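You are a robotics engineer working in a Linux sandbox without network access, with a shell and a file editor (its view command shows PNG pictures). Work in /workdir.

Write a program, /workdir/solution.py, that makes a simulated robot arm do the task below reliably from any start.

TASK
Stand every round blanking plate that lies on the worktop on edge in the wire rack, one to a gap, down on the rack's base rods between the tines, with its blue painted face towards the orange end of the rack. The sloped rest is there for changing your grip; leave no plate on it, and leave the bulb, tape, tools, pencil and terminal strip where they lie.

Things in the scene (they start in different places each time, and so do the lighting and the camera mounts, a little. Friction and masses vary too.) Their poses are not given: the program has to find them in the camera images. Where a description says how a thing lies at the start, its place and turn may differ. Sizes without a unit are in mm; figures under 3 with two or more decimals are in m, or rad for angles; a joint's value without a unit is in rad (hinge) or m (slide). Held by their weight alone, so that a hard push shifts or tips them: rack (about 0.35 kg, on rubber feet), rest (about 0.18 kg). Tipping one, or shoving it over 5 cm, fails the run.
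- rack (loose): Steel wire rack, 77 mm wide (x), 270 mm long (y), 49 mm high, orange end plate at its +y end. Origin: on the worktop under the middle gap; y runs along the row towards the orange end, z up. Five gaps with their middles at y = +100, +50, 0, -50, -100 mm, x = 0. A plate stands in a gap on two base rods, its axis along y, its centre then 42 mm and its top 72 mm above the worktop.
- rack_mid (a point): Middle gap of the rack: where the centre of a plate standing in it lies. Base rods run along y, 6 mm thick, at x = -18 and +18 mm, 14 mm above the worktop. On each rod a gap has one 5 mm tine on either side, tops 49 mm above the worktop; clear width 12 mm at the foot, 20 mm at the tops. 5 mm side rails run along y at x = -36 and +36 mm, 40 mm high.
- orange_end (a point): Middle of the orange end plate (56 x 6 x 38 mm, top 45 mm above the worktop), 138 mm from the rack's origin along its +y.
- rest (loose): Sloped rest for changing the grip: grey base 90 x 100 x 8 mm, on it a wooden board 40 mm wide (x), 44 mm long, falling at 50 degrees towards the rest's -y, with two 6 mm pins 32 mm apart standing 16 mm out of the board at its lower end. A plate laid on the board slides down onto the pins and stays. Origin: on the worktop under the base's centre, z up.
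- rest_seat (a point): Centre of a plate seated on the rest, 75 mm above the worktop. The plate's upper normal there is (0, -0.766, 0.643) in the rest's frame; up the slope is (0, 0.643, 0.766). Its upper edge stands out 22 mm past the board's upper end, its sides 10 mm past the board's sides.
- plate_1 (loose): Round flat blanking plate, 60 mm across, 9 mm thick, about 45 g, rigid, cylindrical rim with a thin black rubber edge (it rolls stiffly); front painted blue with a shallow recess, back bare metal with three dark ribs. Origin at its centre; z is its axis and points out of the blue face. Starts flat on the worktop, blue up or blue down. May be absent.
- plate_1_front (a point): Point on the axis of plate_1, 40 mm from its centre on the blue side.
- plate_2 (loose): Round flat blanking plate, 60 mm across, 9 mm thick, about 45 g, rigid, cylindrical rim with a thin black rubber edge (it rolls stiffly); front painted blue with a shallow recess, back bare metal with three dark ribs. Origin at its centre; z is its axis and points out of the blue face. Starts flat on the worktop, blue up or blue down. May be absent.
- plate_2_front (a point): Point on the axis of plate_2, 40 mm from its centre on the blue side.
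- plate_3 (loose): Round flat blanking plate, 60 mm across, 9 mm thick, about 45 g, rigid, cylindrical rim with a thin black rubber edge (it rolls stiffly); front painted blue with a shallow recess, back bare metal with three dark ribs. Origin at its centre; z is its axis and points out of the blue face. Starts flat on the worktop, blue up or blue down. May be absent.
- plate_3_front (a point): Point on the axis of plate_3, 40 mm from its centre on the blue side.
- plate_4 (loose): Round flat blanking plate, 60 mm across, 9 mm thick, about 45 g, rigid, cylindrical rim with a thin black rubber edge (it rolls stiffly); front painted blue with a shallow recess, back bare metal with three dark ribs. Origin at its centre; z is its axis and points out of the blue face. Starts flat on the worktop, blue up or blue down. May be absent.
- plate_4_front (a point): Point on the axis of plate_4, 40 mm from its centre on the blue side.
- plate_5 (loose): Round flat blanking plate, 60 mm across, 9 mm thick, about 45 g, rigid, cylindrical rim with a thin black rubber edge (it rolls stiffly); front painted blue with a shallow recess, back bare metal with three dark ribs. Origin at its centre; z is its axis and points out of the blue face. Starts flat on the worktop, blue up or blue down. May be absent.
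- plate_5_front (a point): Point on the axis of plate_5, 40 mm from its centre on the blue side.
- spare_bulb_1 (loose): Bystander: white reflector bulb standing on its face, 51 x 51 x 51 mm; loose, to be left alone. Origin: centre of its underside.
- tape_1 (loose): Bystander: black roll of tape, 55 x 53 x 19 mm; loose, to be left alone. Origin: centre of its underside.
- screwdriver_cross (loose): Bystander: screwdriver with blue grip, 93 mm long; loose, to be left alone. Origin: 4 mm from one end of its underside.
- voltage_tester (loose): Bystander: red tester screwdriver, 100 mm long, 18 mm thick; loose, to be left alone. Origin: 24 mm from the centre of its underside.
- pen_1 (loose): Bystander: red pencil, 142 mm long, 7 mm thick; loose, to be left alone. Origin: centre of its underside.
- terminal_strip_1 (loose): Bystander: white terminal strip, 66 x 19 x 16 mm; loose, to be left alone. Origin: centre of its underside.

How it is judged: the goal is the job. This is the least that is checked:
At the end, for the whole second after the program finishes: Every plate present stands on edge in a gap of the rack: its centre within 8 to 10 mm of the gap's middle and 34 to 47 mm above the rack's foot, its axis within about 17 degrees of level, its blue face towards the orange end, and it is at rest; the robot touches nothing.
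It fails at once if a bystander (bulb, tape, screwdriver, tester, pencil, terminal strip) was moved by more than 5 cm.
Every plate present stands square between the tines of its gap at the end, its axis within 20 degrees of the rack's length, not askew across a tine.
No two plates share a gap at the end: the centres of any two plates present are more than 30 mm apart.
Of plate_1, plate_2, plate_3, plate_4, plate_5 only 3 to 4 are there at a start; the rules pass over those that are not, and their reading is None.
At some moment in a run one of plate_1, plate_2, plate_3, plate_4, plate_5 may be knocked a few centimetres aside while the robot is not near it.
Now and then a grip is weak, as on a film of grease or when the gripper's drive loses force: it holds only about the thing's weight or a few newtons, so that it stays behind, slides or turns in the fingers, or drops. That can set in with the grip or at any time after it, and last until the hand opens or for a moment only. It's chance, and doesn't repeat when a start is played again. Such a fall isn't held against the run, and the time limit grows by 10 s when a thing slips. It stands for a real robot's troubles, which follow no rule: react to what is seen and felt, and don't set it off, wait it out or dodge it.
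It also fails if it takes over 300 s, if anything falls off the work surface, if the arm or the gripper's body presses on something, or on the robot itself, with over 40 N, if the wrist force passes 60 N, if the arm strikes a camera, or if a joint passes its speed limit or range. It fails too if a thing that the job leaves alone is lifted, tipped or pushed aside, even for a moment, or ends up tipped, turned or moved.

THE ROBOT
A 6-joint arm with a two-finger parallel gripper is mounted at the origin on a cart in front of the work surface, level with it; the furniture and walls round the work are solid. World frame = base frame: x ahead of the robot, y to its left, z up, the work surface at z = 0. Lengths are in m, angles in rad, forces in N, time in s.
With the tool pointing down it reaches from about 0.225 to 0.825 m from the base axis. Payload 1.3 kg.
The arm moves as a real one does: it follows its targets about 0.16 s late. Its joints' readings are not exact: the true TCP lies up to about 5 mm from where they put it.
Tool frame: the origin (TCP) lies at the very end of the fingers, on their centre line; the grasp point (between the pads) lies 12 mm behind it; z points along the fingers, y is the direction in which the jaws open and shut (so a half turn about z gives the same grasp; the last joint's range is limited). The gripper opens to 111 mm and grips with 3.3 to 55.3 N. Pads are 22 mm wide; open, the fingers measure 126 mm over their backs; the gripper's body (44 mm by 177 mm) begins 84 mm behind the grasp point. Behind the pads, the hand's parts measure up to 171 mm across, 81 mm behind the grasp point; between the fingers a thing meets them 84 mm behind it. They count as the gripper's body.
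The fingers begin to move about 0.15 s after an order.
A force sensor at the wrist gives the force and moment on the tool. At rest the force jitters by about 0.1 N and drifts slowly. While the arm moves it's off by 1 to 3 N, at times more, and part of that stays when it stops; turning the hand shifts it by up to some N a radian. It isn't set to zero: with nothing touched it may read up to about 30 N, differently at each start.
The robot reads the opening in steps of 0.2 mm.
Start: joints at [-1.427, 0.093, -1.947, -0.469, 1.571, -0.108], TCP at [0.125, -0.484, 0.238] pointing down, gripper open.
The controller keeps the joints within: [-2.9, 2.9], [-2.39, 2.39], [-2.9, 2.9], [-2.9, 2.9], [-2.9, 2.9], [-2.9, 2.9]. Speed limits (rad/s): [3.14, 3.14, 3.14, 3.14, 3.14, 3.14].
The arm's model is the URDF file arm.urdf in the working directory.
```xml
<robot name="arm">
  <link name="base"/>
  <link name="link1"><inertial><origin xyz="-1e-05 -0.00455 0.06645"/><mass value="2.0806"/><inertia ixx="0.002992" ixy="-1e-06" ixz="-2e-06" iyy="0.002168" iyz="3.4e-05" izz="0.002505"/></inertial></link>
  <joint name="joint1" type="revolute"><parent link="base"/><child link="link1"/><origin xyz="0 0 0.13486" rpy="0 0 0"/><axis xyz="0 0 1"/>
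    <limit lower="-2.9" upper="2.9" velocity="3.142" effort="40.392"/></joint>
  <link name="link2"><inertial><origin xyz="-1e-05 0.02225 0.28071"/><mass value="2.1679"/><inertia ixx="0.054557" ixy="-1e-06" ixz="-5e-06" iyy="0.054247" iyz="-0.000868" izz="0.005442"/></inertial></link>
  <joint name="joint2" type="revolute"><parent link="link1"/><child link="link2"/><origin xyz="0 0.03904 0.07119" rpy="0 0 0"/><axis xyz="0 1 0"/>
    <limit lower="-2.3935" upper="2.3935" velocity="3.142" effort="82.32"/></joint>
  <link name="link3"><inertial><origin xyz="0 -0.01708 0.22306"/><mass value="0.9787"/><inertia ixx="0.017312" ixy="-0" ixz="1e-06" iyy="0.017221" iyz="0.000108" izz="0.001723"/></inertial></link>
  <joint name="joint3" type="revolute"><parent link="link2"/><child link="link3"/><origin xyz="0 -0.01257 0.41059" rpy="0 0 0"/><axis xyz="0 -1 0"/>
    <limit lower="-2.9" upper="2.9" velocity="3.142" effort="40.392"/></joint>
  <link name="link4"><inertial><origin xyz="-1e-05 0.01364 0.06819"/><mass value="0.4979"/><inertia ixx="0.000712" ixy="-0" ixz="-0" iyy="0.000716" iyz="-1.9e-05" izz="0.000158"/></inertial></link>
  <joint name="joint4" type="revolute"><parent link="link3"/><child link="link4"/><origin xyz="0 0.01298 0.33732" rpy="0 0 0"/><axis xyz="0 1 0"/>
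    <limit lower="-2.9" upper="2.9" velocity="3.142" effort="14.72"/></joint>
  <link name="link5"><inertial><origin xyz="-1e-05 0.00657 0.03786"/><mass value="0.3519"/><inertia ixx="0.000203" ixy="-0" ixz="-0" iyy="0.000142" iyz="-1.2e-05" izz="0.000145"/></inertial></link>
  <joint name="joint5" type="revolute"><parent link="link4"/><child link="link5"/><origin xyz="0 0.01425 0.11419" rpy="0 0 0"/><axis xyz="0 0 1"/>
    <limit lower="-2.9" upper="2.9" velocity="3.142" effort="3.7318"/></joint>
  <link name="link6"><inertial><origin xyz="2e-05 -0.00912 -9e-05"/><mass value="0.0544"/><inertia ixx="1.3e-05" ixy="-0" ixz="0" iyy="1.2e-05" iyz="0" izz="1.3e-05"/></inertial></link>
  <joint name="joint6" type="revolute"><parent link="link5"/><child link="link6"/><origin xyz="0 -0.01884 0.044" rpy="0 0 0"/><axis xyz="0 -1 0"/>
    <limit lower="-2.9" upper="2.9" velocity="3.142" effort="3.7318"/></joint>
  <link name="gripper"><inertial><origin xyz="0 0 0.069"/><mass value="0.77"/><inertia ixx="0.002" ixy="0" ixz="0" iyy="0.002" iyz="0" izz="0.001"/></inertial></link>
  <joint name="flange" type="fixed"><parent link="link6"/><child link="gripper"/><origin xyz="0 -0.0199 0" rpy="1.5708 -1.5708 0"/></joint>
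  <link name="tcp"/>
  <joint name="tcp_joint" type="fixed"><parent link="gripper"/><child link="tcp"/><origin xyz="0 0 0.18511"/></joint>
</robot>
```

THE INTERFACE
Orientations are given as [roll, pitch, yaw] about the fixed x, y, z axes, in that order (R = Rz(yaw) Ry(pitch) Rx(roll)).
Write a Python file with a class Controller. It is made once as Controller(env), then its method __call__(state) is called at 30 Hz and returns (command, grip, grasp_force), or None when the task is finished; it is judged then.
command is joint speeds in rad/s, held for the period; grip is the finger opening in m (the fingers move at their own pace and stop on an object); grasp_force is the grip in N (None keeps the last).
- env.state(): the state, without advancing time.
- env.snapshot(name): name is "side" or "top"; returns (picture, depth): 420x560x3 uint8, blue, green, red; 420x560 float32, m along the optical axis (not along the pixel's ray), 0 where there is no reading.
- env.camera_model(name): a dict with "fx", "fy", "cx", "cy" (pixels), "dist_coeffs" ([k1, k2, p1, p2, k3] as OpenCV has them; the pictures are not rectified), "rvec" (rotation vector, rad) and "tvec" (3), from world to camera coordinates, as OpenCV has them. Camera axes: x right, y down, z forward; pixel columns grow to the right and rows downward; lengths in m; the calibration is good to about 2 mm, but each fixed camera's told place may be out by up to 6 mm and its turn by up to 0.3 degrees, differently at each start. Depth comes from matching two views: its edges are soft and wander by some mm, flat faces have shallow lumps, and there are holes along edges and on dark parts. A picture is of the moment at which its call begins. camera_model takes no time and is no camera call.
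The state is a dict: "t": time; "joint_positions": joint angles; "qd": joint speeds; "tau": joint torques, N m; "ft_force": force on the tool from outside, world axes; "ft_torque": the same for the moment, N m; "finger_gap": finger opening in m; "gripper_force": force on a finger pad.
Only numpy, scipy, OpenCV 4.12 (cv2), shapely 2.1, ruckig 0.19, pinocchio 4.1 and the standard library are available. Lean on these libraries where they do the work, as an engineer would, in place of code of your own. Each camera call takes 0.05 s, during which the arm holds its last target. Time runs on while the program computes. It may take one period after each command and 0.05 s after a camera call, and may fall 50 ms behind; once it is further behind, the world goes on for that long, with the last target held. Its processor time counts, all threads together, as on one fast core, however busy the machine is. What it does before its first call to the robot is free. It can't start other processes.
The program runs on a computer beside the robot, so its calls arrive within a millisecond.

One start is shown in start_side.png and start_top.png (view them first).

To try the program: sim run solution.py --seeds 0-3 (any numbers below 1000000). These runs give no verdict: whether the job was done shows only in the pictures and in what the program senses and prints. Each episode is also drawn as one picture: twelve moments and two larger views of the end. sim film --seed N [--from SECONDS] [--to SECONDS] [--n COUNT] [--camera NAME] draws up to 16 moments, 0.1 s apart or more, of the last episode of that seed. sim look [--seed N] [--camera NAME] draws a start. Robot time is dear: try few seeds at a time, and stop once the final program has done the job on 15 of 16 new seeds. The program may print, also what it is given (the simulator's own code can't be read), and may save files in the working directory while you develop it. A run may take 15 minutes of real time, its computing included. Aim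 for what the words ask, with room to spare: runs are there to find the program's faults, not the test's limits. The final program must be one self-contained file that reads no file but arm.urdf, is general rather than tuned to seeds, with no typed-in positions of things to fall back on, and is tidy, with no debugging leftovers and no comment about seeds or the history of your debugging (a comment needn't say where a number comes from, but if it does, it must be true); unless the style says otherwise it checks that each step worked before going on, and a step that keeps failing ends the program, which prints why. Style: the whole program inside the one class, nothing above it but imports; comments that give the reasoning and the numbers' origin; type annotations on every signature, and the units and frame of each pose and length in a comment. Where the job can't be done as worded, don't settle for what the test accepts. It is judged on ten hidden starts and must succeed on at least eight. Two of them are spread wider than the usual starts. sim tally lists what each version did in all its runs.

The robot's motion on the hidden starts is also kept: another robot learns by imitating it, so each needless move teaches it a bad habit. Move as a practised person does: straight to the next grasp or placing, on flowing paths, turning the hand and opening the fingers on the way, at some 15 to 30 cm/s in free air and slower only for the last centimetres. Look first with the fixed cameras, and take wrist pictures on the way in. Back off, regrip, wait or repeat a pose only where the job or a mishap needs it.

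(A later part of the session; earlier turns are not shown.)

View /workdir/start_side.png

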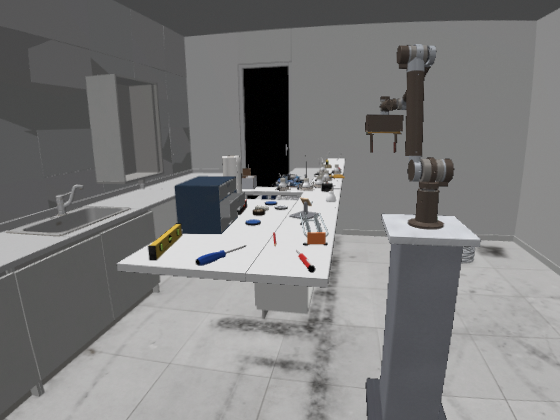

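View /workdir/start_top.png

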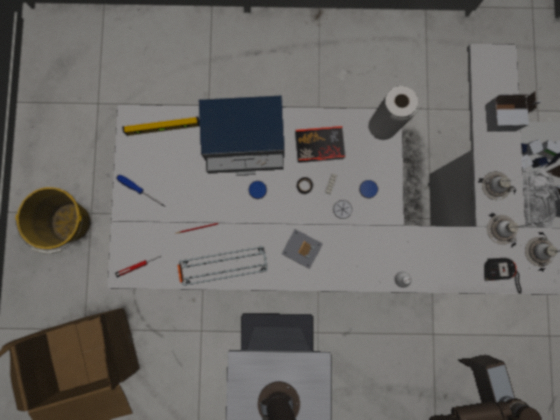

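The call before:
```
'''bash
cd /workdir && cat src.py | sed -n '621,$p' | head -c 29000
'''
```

```text
        away = -self._unit(over.mean(0) * [1, 1, 0])
        return away * ((over @ away).max() + self.RADIUS + 0.008) + 0.003 * self.UP

    def _obstacles(self, near: np.ndarray, but: Plate) -> np.ndarray:
        """Points (m, world) on everything within 0.22 m of `near`, except the plate `but`."""
        # The rack and the rest are too thin for the depth picture, so they are modelled (m, own frames).
        run, rise = np.arange(-0.128, 0.133, 0.005), np.linspace(0, 1, 8)
        rack = [(side * x, y, z) for side in (-1, 1) for x, z in ((0.036, 0.040), (0.018, 0.014)) for y in run]
        rack += [(x, gap + side * (0.0085 + 0.004 * t), 0.014 + 0.033 * t)
                 for x in (-0.018, 0.018) for gap in self.GAPS for side in (-1, 1) for t in rise]
        rack += [(x, y, z) for x in np.linspace(-0.036, 0.036, 13) for y, z in ((0.138, 0.043), (-0.127, 0.040))]
        rest = [(x, y, 0.006) for x in np.linspace(-0.045, 0.045, 16) for y in np.linspace(-0.05, 0.05, 17)]
        rest += [self.SEAT + (x, 0, 0) + along * self.SEAT_SLOPE - 0.006 * self.SEAT_NORMAL
                 for x in np.linspace(-0.02, 0.02, 7) for along in np.linspace(-0.036, 0.008, 8)]
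        rest += [self.SEAT + (x, 0, 0) - 0.029 * self.SEAT_SLOPE + 0.011 * self.SEAT_NORMAL for x in (-0.016, 0.016)]
        discs = [(plate.centre, plate.normal) for plate in self.plates if plate is not but] + self._racked_discs()
        points = np.vstack([self.things, self._placed(self.rack, np.array(rack)),
                            self._placed(self.rest, np.array(rest)),
                            *(self._circles(*disc, (0.02, self.RADIUS)).reshape(-1, 3) for disc in discs)])
        return points[np.linalg.norm((points - near)[:, :2], axis=1) < 0.22]

    def _room(self, obstacles: np.ndarray, tip: np.ndarray, grip: Grip) -> float:
        """Least distance (m, negative inside) from the obstacle points to the hand with its TCP at
        `tip` (m, world), taking in the space that it sweeps coming in and closing."""
        across = np.cross(grip.jaw, grip.axis)
        x, y, z = ((obstacles - tip) @ np.array([across, grip.jaw, grip.axis]).T).T  # m, tool frame
        shut = (self.RADIUS if grip.by_rim else self.THICK / 2) + 0.002
        # Pads are 22 mm wide and 7.5 mm thick; the body, 44 x 177 mm, begins 96 mm behind the TCP.
        fingers = np.max([abs(x) - 0.011, abs(y) - grip.opening / 2 - 0.0075, 3 * (shut - abs(y)), z], axis=0)
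        body = np.max([abs(x) - 0.022, abs(y) - 0.089, z + 0.096], axis=0)
        lowest = tip[2] - 0.096 * grip.axis[2] - 0.089 * abs(grip.jaw[2]) - 0.022 * abs(across[2])
        lowest_finger = tip[2] - (grip.opening / 2 + 0.0075) * abs(grip.jaw[2]) - 0.011 * abs(across[2])
        # The fingertips are meant to come right down to the worktop, hence their allowance.
        return min(fingers.min(initial=1.0), body.min(initial=1.0), lowest, 4 * lowest_finger + 0.008)

    # ------------------------------------------------------------------ kinematics

    def _fk(self, q: np.ndarray) -> tuple[np.ndarray, np.ndarray]:
        """The TCP's position (m) and rotation in the world."""
        pin.framesForwardKinematics(self.model, self.data, q)
        frame = self.data.oMf[self.tcp]
        return frame.translation.copy(), frame.rotation.copy()

    def _tcp_read(self) -> np.ndarray:
        """The TCP's position (m, world) by the latest joint readings."""
        return self._fk(self.state["joint_positions"])[0]

    def _jacobian(self, q: np.ndarray) -> np.ndarray:
        """The TCP's Jacobian (world axes) for joints 1 to 5."""
        return pin.computeFrameJacobian(self.model, self.data, q, self.tcp, pin.LOCAL_WORLD_ALIGNED)[:, :5].copy()

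    def _ik(self, position: np.ndarray, axis: np.ndarray, start: Optional[np.ndarray] = None) -> np.ndarray:
        """Joints that put the TCP at `position` (m) with tool z along `axis`; joint 6 is left alone."""
        q = np.r_[np.arctan2(position[1], position[0]), self.HOME[1:]] if start is None else start.copy()
        for _ in range(40):
            at, rotation = self._fk(q)
            miss = np.r_[position - at, axis - rotation[:, 2]]
            if miss @ miss < 1e-12:
                break
            jacobian = self._jacobian(q)
            jacobian[3:] = -pin.skew(rotation[:, 2]) @ jacobian[3:]
            step = np.linalg.solve(jacobian.T @ jacobian + 1e-6 * np.eye(5), jacobian.T @ miss)
            q[:5] += step / max(1.0, np.abs(step).max() / 0.4)
        return q

    def _twist(self, position: np.ndarray, axis: np.ndarray, jaw: np.ndarray,
               start: Optional[np.ndarray] = None) -> float:
        """The angle of joint 6 (rad, within +-pi) that points tool y along `jaw` there."""
        rotation = self._fk(np.r_[self._ik(position, axis, start)[:5], 0.0])[1]
        return float(np.arctan2(-rotation[:, 0] @ jaw, rotation[:, 1] @ jaw))

    def _aim(self, position: np.ndarray, axis: np.ndarray, jaw: np.ndarray) -> np.ndarray:
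        """The hand pose that brings the true TCP to a position (m) given as the camera sees it."""
        q = self._ik(position, axis)
        shift = self._along_ray(position) @ self._camera_shift(position) @ self.error[:6]
        shift -= self._jacobian(q)[:3] @ self.error[6:]
        # Plans keep within MAX_TWIST at the grip; the clip covers the poses on the way to it.
        return np.r_[position + shift, axis, np.clip(self._twist(position, axis, jaw, q), -2.88, 2.88)]

    # ------------------------------------------------------------------ self-calibration

    def _camera_shift(self, point: np.ndarray) -> np.ndarray:
        """How the six camera errors move a point (m, world) that is fixed in the camera's frame."""
        return np.c_[np.eye(3), -pin.skew(point - self.eye)]

    def _along_ray(self, point: np.ndarray) -> np.ndarray:
        """Maps a shift of `point` (m, world) to the level shift that looks the same in the picture."""
        ray = point - self.eye
        return np.eye(3) - np.outer(ray / ray[2], self.UP)

    def _learn(self, rows: np.ndarray, measured: np.ndarray, sigma: float) -> bool:
        """Kalman update from `measured` = `rows` @ error +- `sigma` (m). Refuses beyond 5 sigma."""
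        surprise = measured - rows @ self.error
        weight = np.linalg.inv(rows @ self.error_cov @ rows.T + sigma ** 2 * np.eye(len(rows)))
        if surprise @ weight @ surprise > 25:
            return False
        gain = self.error_cov @ rows.T @ weight
        self.error = self.error + gain @ surprise
        self.error_cov = self.error_cov - gain @ rows @ self.error_cov
        return True

    def _sight_hand(self, picture: Picture) -> None:
        """Learns from how far the hand is seen from where the joints put it. Its body is a dark box
        with a pale lid (sizes fitted to pictures), drawn here over the first picture and slid about."""
        q = picture.joints
        body = self._box_pixels(q, 0.0211, 0.0884, (0.1026, 0.185))
        corner = np.floor(body.min(0)) - 8
        width, height = (np.ceil(body.max(0)) + 8 - corner).astype(int)

        def cover(pixels: np.ndarray) -> np.ndarray:
            """The share of each pixel that the points' hull covers, drawn 8 times finer and blurred."""
            fine = np.zeros((height * 8, width * 8), np.float32)
            hull = cv2.convexHull(np.int32(((pixels - corner + 0.5) * 8 - 0.5) * 16))
            cv2.fillConvexPoly(fine, hull, 1.0, cv2.LINE_8, 4)
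            return cv2.GaussianBlur(cv2.resize(fine, (width, height), interpolation=cv2.INTER_AREA), (0, 0), 0.85)

        whole, lid = cover(body), cover(self._box_pixels(q, 0.0199, 0.0844, (0.185,)))
        hidden = np.uint8((cover(self._box_pixels(q, 0.016, 0.07, (0.0, 0.1026))) > 0.02) & (whole < 0.98))
        cv2.polylines(hidden, [np.int32(np.round(self._arm_pixels(q) - corner))], False, 1, 28)
        edges = cv2.dilate(np.uint8((abs(whole - 0.5) < 0.45) | (abs(lid - 0.5) < 0.45)), np.ones((3, 3)))
        v, u = np.nonzero(edges > hidden)
        if len(u) < 200 or body.min() < 6 or (body.max(0) + 6 > picture.grey.shape[::-1]).any():
            return
        shades = np.c_[whole[v, u] - lid[v, u], lid[v, u]]
        best = np.zeros(2)
        for step, count in ((1, 7), (1 / 4, 3), (1 / 16, 3)):
            shifts = best + step * np.array(list(itertools.product(range(-count, count + 1), repeat=2)))
            us, vs = np.float32(u + corner[0] + shifts[:, :1]), np.float32(v + corner[1] + shifts[:, 1:])
            seen, empty = (cv2.remap(image.grey, us, vs, cv2.INTER_CUBIC) for image in (picture, self.empty))
            hand = seen - (1 - whole[v, u]) * empty
            # The box must be dark and must explain a change, or bare worktop would fit it too.
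            fitted = np.minimum(hand @ np.linalg.pinv(shades).T, [0.4 * self.white, 255])
            misfit = np.log1p(((hand - fitted @ shades.T) / 10) ** 2).mean(1)
            misfit /= np.log1p(((seen - empty) / 10) ** 2).mean(1)
            best = shifts[misfit.argmin()]

        position, rotation = self._fk(q)
        lever = -0.165 * rotation[:, 2]  # m, TCP to where most of the seen edges lie
        point = position + lever
        pixels = self._project(point + 0.001 * np.array([[0, 0, 0], [1, 0, 0], [0, 1, 0]]))
        moved = np.linalg.solve((pixels[1:] - pixels[0]).T / 0.001, best)  # m, world x and y
        jacobian = self._jacobian(q)
        rows = self._along_ray(point) @ np.c_[-self._camera_shift(point), jacobian[:3] - pin.skew(lever) @ jacobian[3:]]
        self.dbg('hand', (moved * 1000).round(1), ((moved - rows[:2] @ self.error) * 1000).round(1), round(misfit.min(), 2))  # DBG
        if misfit.min() < 0.55:  # true fits leave up to about 0.45 of the change unexplained
            # A moving hand is seen up to about 12 ms of its travel off, so it counts for less.
            speed = np.linalg.norm(jacobian[:3] @ self.state["qd"][:5])
            self._learn(rows[:2], moved, np.hypot(0.0008, 0.012 * speed))

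    def _box_pixels(self, q: np.ndarray, half_x: float, half_y: float, behind: Sequence[float]) -> np.ndarray:
        """Pixels of a box's corners: half sizes and distances behind the TCP in m, tool frame."""
        position, rotation = self._fk(q)
        corners = np.array(list(itertools.product((-half_x, half_x), (-half_y, half_y), behind))) * [1, 1, -1]
        return self._project(position + corners @ rotation.T)

    def _arm_pixels(self, q: np.ndarray) -> np.ndarray:
        """Pixels along the arm's centre line, from the flange to the shoulder."""
        position, rotation = self._fk(q)
        joints = self.data.oMi
        return self._project(np.array([position - 0.19 * rotation[:, 2], position - 0.26 * rotation[:, 2],
                                       joints[5].act(np.array([0.0, 0.0, 0.044])), joints[4].translation,
                                       joints[3].translation, joints[2].translation]))

    def _arm_mask(self, q: np.ndarray) -> np.ndarray:
        """The pixels that arm and hand may cover."""
        mask = np.zeros(self.rays.shape[:2], np.uint8)
        cv2.fillConvexPoly(mask, cv2.convexHull(np.int32(self._box_pixels(q, 0.03, 0.095, (0.06, 0.19)))), 1)
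        cv2.polylines(mask, [np.int32(self._arm_pixels(q))], False, 1, 44)
        return mask > 0

    def _clear_of_arm(self, q: np.ndarray, point: np.ndarray) -> float:
        """How many pixels lie between a point (m, world) and the arm in the picture."""
        v, u = np.nonzero(self._arm_mask(q))
        return np.hypot(*(np.c_[u, v] - self._project(point)).T).min(initial=1000.0)

    # ------------------------------------------------------------------ finding things

    def _survey(self) -> None:
        """The first look: worktop, rack, rest, plates and whatever else is in the way."""
        picture = self._look(4)
        seen = np.nan_to_num(picture.height, nan=-1.0)
        points = self.eye + self.rays * ((seen - self.eye[2]) / self.rays[..., 2])[..., None]
        within = (points[..., 0] > 0.2) & (np.linalg.norm(points[..., :2], axis=2) < 0.95)
        # The worktop is at z = 0, so the plane fitted to it is the depth picture's own error.
        terms = np.dstack([self.rays[..., :2] / self.rays[..., 2:], np.ones(seen.shape)])
        for band in (0.02, 0.007, 0.005):
            worktop = within & (abs(seen - self.depth_bias) < band)
            self.depth_bias = terms @ np.linalg.lstsq(terms[worktop], seen[worktop], rcond=None)[0]
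        picture.height -= self.depth_bias
        points[..., 2] -= self.depth_bias
        self.white = float(np.median(picture.grey[worktop]))

        # The wooden board and the orange end are both raised and warm in hue. Each such patch is
        # tried as either, at every yaw; the board's middle lies some 5 mm to its base's -y.
        hue, saturation, _ = cv2.split(cv2.cvtColor(picture.colour / 255, cv2.COLOR_BGR2HSV))
        labels, _ = ndimage.label(within & (hue > 10) & (hue < 48) & (saturation > 0.33)
                                  & (points[..., 2] > 0.012) & (points[..., 2] < 0.095))
        rest_score, rack_score = self._rest_score(picture), self._rack_score(picture)
        rests, racks = [], []
        for label, area in enumerate(np.bincount(labels.ravel())):
            if not 20 < area < 250:
                continue
            x, y, z = np.median(points[labels == label], axis=0)
            if z > 0.046:
                rests.append(self._best_pose(rest_score, [
                    np.r_[self._placed(np.array([x, y, yaw]), np.array([dx, dy, 0.0]))[:2], yaw]
                    for yaw in np.arange(-np.pi, np.pi, 0.06) for dx in (-0.002, 0.002) for dy in (0.0035, 0.0065)]))
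            if z < 0.052:
                racks.append(self._best_pose(rack_score, [
                    np.array([x + 0.136 * np.sin(yaw), y - 0.136 * np.cos(yaw), yaw])
                    for yaw in np.arange(-np.pi, np.pi, 0.025)]))
        if not rests or not racks:
            raise self.Stuck("the rack or the rest is not to be seen")
        self.rest, self.rest_match = max(rests, key=lambda found: found[1])
        self.rack, self.rack_match = max(racks, key=lambda found: found[1])
        self.dbg('rest', self.rest, self.rest_match, 'rack', self.rack, self.rack_match)  # DBG
        self.plates = self._flat_plates(picture)
        self.dbg('plates', [(p.centre[:2], p.blue_up) for p in self.plates])  # DBG
        self.total = len(self.plates)
        if not self.plates:
            raise self.Stuck("no plate is to be seen")

        # The same picture with the plates painted out is the background for later ones.
        discs = self._disc_mask([(plate.centre, plate.normal) for plate in self.plates], 3)
        colour = np.float32(cv2.inpaint(np.uint8(picture.colour + 0.5), np.uint8(discs), 3, cv2.INPAINT_NS))
        heights = cv2.medianBlur(np.float32(np.nan_to_num(picture.height) * ~discs), 3)
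        self.empty = self.Picture(colour, colour.mean(2), heights, picture.joints)
        self.bench = within & (abs(cv2.medianBlur(np.float32(seen), 5) - 0.04) < 0.06)

        # Bystanders are raised, coloured or dark. The soft depth picture makes narrow tops too low,
        # so their heights get 15 % added, and are 8 mm at least.
        solid = within & ~discs & (points[..., 2] > -0.01) & ~self._arm_mask(picture.joints)
        solid &= (heights > 0.009) | (saturation > 0.3) | (picture.grey < 0.55 * self.white)
        things = np.c_[points[solid][:, :2], np.maximum(1.15 * heights[solid], 0.008)]
        for pose, half in ((self.rack, (0.046, 0.148)), (self.rest, (0.053, 0.058))):
            things = things[(abs(self._local(pose, things)[:, :2]) > half).any(1)]
        self.things, self.tall_things = things, things[things[:, 2] > 0.08]

    def _take_stock(self) -> None:
        """Finds every plate afresh: racked, seated, flat, and any that are still missing."""
        picture = self._look(4)
        self.rest = self._refit(self._rest_score(picture), self.rest, self.rest_match)
        self._check_rack(picture)
        self.racked = [gap for gap in self.racked if self._stands_in(picture, gap)]
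        seated = self._seated_plate(picture)
        self.plates = self._flat_plates(picture) + ([seated] if seated else [])
        while len(self.racked) + len(self.plates) < self.total:
            plate = self._fallen_plate(picture)
            if plate is None:
                break
            x, y, z = self._local(self.rack, plate.centre)
            gap = min(self.GAPS, key=lambda middle: abs(middle - y))
            square = abs(plate.normal @ self._turned(self.rack, np.array([0.0, 1.0, 0.0]))) > np.cos(0.28)
            if (square and np.hypot(x, y - gap) < 0.008 and abs(z - self.STANDING) < 0.008
                    and gap not in self.racked and self._shows_blue(gap)):
                self.racked.append(gap)
            else:
                self.plates.append(plate)
        self.total = max(self.total, len(self.racked) + len(self.plates))
        self.dbg('stock', self.racked, self.free, self.plates)  # DBG
        if not self.plates and len(self.racked) < self.total:
            raise self.Stuck(f"{self.total - len(self.racked)} of the {self.total} plates cannot be found")

    def _follow_knocks(self, picture: Picture, target: Plate) -> bool:
        """Updates the plates round `target` from a picture; True if any has moved by over 3 mm."""
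        found = self._flat_plates(picture, target.centre)
        known = [plate for plate in self.plates if plate.place == "flat"]
        apart = np.array([[np.linalg.norm(a.centre - b.centre) for b in found] for a in known])
        moved, target_seen = False, False
        for i, j in zip(*optimize.linear_sum_assignment(np.minimum(apart, 0.1) ** 0.5)):
            if apart[i, j] < 0.1:
                known[i].centre, known[i].blue_up = found[j].centre, found[j].blue_up
                moved |= apart[i, j] > 0.003
                target_seen |= known[i] is target
        self.dbg('relook', 'KNOCK' if moved else '', target_seen, self._clear_of_arm(picture.joints, target.centre).round())  # DBG
        if not target_seen and self._clear_of_arm(picture.joints, target.centre) > 10:
            raise self.Mishap("the plate is no longer where it was")
        return moved

    def _flat_plates(self, picture: Picture, near: Optional[np.ndarray] = None) -> list[Plate]:
        """The plates lying flat on the worktop, all over it or within 0.12 m of `near` (m, world)."""
        low, high = ((0.15, -0.7), (0.87, 0.7)) if near is None else (near[:2] - 0.12, near[:2] + 0.12)
        x, y = np.mgrid[low[0]:high[0]:0.003, low[1]:high[1]:0.003]
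        centres = np.dstack([x, y, np.full(x.shape, self.THICK / 2)])
        # Either face is darker at its rubber edge than the worktop just outside.
        r = 0.003 * np.hypot(*np.mgrid[-14:15, -14:15])
        outside, edge = (np.exp(-((r - radius) / 0.002) ** 2) for radius in (0.035, 0.029))
        ring = cv2.filter2D(np.log(self._sample(picture.grey, centres) + 20), -1,
                            outside / outside.sum() - edge / edge.sum())
        plates: list[Controller.Plate] = []
        for centre in centres[(ring > 0.04) & (ring == ndimage.maximum_filter(ring, 9))]:
            centre, _, _ = self._fit_rim(picture, centre, 0.008)
            face = self._circles(centre, self.UP, (0.006, 0.012, 0.018, 0.022))
            if not 0.001 < np.median(np.nan_to_num(self._sample(picture.height, face))) < 0.014:
                continue
            centre, radius, roundness = self._fit_rim(picture, centre, 0.005)
            paint = np.array([np.median(self._sample(picture.colour[..., k], face)) for k in range(3)])
            inner, outer = np.median(self._sample(picture.grey, self._circles(centre, self.UP, (0.021, 0.037))), axis=1)
            blue_up = bool(self._is_blue(paint))
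            # In pictures the plates measure 29 to 33 mm in radius, tape and bulb under 28 mm.
            if (roundness > 0.75 and 0.0286 < radius < 0.0338 and outer > 0.6 * self.white
                    and (blue_up or inner > 0.55 * outer)
                    and all(np.linalg.norm(centre - other.centre) > 0.03 for other in plates)):
                plates.append(self.Plate(centre, self.UP, blue_up, "flat"))
        return plates

    def _fit_rim(self, picture: Picture, centre: np.ndarray, search: float) -> tuple[np.ndarray, float, float]:
        """Fits a level circle to the dark-to-light edge within `search` (m) of a plate's rim.
        Returns its centre (m, world), its radius (m) and the share of it that is seen."""
        radii = self.RADIUS + np.arange(-search - 0.0015, search + 0.0016, 0.0005)
        profile = self._sample(picture.grey, self._circles(centre, self.UP, radii))
        rise = profile[6:] - profile[:-6]
        edge, clear = radii[3:-3][rise.argmax(0)], rise.max(0) > 5
        design = np.c_[self._circles(np.zeros(3), self.UP, (1.0,))[0, :, :2], np.ones(len(edge))]
        weight = clear + 1e-6
        for _ in range(6):
            fit = np.linalg.lstsq(design * weight[:, None], edge * weight, rcond=None)[0]
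            miss = edge - design @ fit
            weight = clear / np.hypot(1, miss / 0.0008) + 1e-6
        return centre + np.r_[fit[:2], 0.0], fit[2], float(np.mean(clear & (abs(miss) < 0.0016)))

    def _seated_plate(self, picture: Picture) -> Optional[Plate]:
        """The plate on the rest, if one lies within 6 mm of the seat."""
        seat, normal = self._placed(self.rest, self.SEAT), self._turned(self.rest, self.SEAT_NORMAL)
        plane = np.array(self._plane(normal))
        judge = self._disc_judge(picture, seat, 15, np.zeros(picture.grey.shape, bool))
        found = optimize.minimize(lambda shift: judge(seat + shift @ plane, normal)[0], np.zeros(2),
                                  method="Nelder-Mead",
                                  options=dict(initial_simplex=[[0, 0], [0.003, 0], [0, 0.003]], maxfev=22))
        self.dbg('seated', found.x.round(4), round(found.fun, 2))  # DBG
        # A seated plate lowers the misfit by some 600 to 1500.
        if found.fun > -250 or np.linalg.norm(found.x) > 0.006:
            return None
        centre = seat + found.x @ plane
        return self.Plate(centre, normal, judge(centre, normal)[1], "seated")

    def _fallen_plate(self, picture: Picture) -> Optional[Plate]:
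        """Looks for a plate in any pose where the scene has changed most, known plates apart."""
        known = [(plate.centre, plate.normal) for plate in self.plates] + self._racked_discs()
        ignore = self._disc_mask(known, 2) | self._arm_mask(picture.joints)
        change = np.minimum(abs(picture.colour - self.empty.colour).max(2) / 80, 1) ** 2
        change += np.clip((np.nan_to_num(picture.height) - self.empty.height) / 0.02, 0, 1) ** 2
        change = cv2.GaussianBlur(change * (self.bench & ~ignore), (0, 0), 5)
        for _ in range(3):
            v, u = np.unravel_index(change.argmax(), change.shape)
            cv2.circle(change, (int(u), int(v)), 14, 0, -1)
            ray = self.rays[v, u] / self.rays[v, u, 2]

            def disc(guess: np.ndarray) -> tuple[np.ndarray, np.ndarray]:
                """Centre (m) and normal from: offsets from the ray, height (m), tilt vector (rad)."""
                normal = cv2.Rodrigues(np.r_[guess[3:], 0.0])[0][:, 2]
                lowest = self.RADIUS * np.hypot(*normal[:2]) + self.THICK / 2 * abs(normal[2])
                centre = self.eye + ray * (max(guess[2], lowest) - self.eye[2]) + np.r_[guess[:2], 0.0]
                return centre, normal * np.copysign(1, normal[2])

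            judge = self._disc_judge(picture, self.eye - ray * self.eye[2], 19, ignore)
            found = optimize.differential_evolution(
                lambda guess: judge(*disc(guess))[0], [(-0.025, 0.025)] * 2 + [(0.0, 0.1)] + [(-1.7, 1.7)] * 2,
                popsize=12, maxiter=45, tol=0.003, polish=False, rng=0)
            centre, normal = disc(found.x)
            self.dbg('fallen', (u, v), centre, normal, round(found.fun), found.nfev)  # DBG
            if found.fun < -200:  # a plate lowers the misfit by about 400 or more
                blue_up = judge(centre, normal)[1]
                if centre[2] < 0.0075:
                    return self.Plate(np.r_[centre[:2], self.THICK / 2], self.UP, blue_up, "astray")
                return self.Plate(centre, normal, blue_up, "astray")
        return None

    def _disc_judge(self, picture: Picture, point: np.ndarray, half: int,
                    ignore: np.ndarray) -> Callable[[np.ndarray, np.ndarray], tuple[float, bool]]:
        """Makes a function that draws a plate (centre in m and normal, world) over the background,
        within `half` pixels of `point`. It gives how much the misfit to the picture's colour and
        depth changes (the lower the better), and whether the face seen is blue."""
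        u, v = np.int32(np.clip(self._project(point), half, np.array(picture.grey.shape[::-1]) - half))
        window = np.s_[v - half:v + half, u - half:u + half]
        colour, height, use = picture.colour[window], picture.height[window], ~ignore[window]
        back_colour, back_height = self.empty.colour[window], self.empty.height[window]
        rays = cv2.resize(self.rays[window], None, fx=2, fy=2)
        behind = cv2.resize(back_height, None, fx=2, fy=2) - 0.015
        squares = (rays ** 2).sum(2)

        def misfit(drawn_colour: np.ndarray, drawn_height: np.ndarray) -> float:
            """Scaled by the usual errors: 14 grey levels, 7 mm."""
            return float((np.log1p(((drawn_colour - colour) ** 2).mean(2) / 14 ** 2)
                          + np.log1p(np.nan_to_num((drawn_height - height) / 0.007) ** 2))[use].sum())

        def judge(centre: np.ndarray, normal: np.ndarray) -> tuple[float, bool]:
            # A ray hits the plate where it is both between the faces and inside the rim.
            origin = self.eye - centre
            axial, rate = origin @ normal, rays @ normal + 1e-9
            to_face, past_face = (-axial / rate + sign * self.THICK / 2 / abs(rate) for sign in (-1, 1))
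            a = squares - rate ** 2 + 1e-12
            nearest = (axial * rate - rays @ origin) / a
            chord = nearest ** 2 - (origin @ origin - axial ** 2 - self.RADIUS ** 2) / a
            half_chord = np.sqrt(np.maximum(chord, 0))
            entry = np.maximum(to_face, nearest - half_chord)
            z = self.eye[2] + entry * rays[..., 2]
            hit = (entry < np.minimum(past_face, nearest + half_chord)) & (z > behind)
            # The outer 1 mm of each face is black rubber, like the rim.
            on_face = hit & ((to_face - nearest) ** 2 < chord - 2 * self.RADIUS * 0.001 / a)
            layers = cv2.resize(np.float32(np.dstack([hit, on_face, np.where(hit, z, 0)])), (2 * half, 2 * half),
                                interpolation=cv2.INTER_AREA)
            cover, face, _ = cv2.split(cv2.GaussianBlur(layers, (0, 0), 0.85))
            soft_cover, _, lift = cv2.split(cv2.GaussianBlur(layers, (0, 0), 1.15))  # depth has softer edges
            paint = (face ** 4).ravel() @ colour.reshape(-1, 3) / ((face ** 4).sum() + 1e-6)
            drawn = (1 - cover)[..., None] * back_colour + face[..., None] * paint + (cover - face)[..., None] * 20
            return misfit(drawn, lift + (1 - soft_cover) * back_height) - without, bool(self._is_blue(paint))

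        without = misfit(back_colour, back_height)
        return judge

    def _check_rack(self, picture: Picture) -> None:
        """Follows the rack if it has shifted, and notes the gaps with nothing in or over them."""
        self.rack = self._refit(self._rack_score(picture), self.rack, self.rack_match)
        between_tines = np.array([(x, y, 0.05) for x in (-0.006, 0.0, 0.006) for y in np.linspace(-0.012, 0.012, 9)])
        self.free = []
        for gap in self.GAPS:
            heights = self._sample(picture.height, self._placed(self.rack, between_tines + (0, gap, 0)))
            if gap not in self.racked and np.mean(heights > 0.025) < 0.15:
                self.free.append(gap)

    def _stands_in(self, picture: Picture, gap: float) -> bool:
        """Whether a black upper edge runs square across the gap, up to 9 mm off its middle for lean."""
        arc = np.array([(self.RADIUS * np.sin(a), gap, self.STANDING + self.RADIUS * np.cos(a))
                        for a in np.linspace(-0.9, 0.9, 11)])
        for lean in np.linspace(-0.009, 0.009, 10):
            edge = self._placed(self.rack, arc + (0, lean, 0))
            # Seen edge on, the plate is so thin that the depth picture gives it too little height.
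            if (self._sample(picture.grey, edge).max() < 0.5 * self.white
                    and np.median(np.nan_to_num(self._sample(picture.height, edge), nan=0.06)) > 0.028):
                return True
        return False

    def _shows_blue(self, gap: float) -> bool:
```

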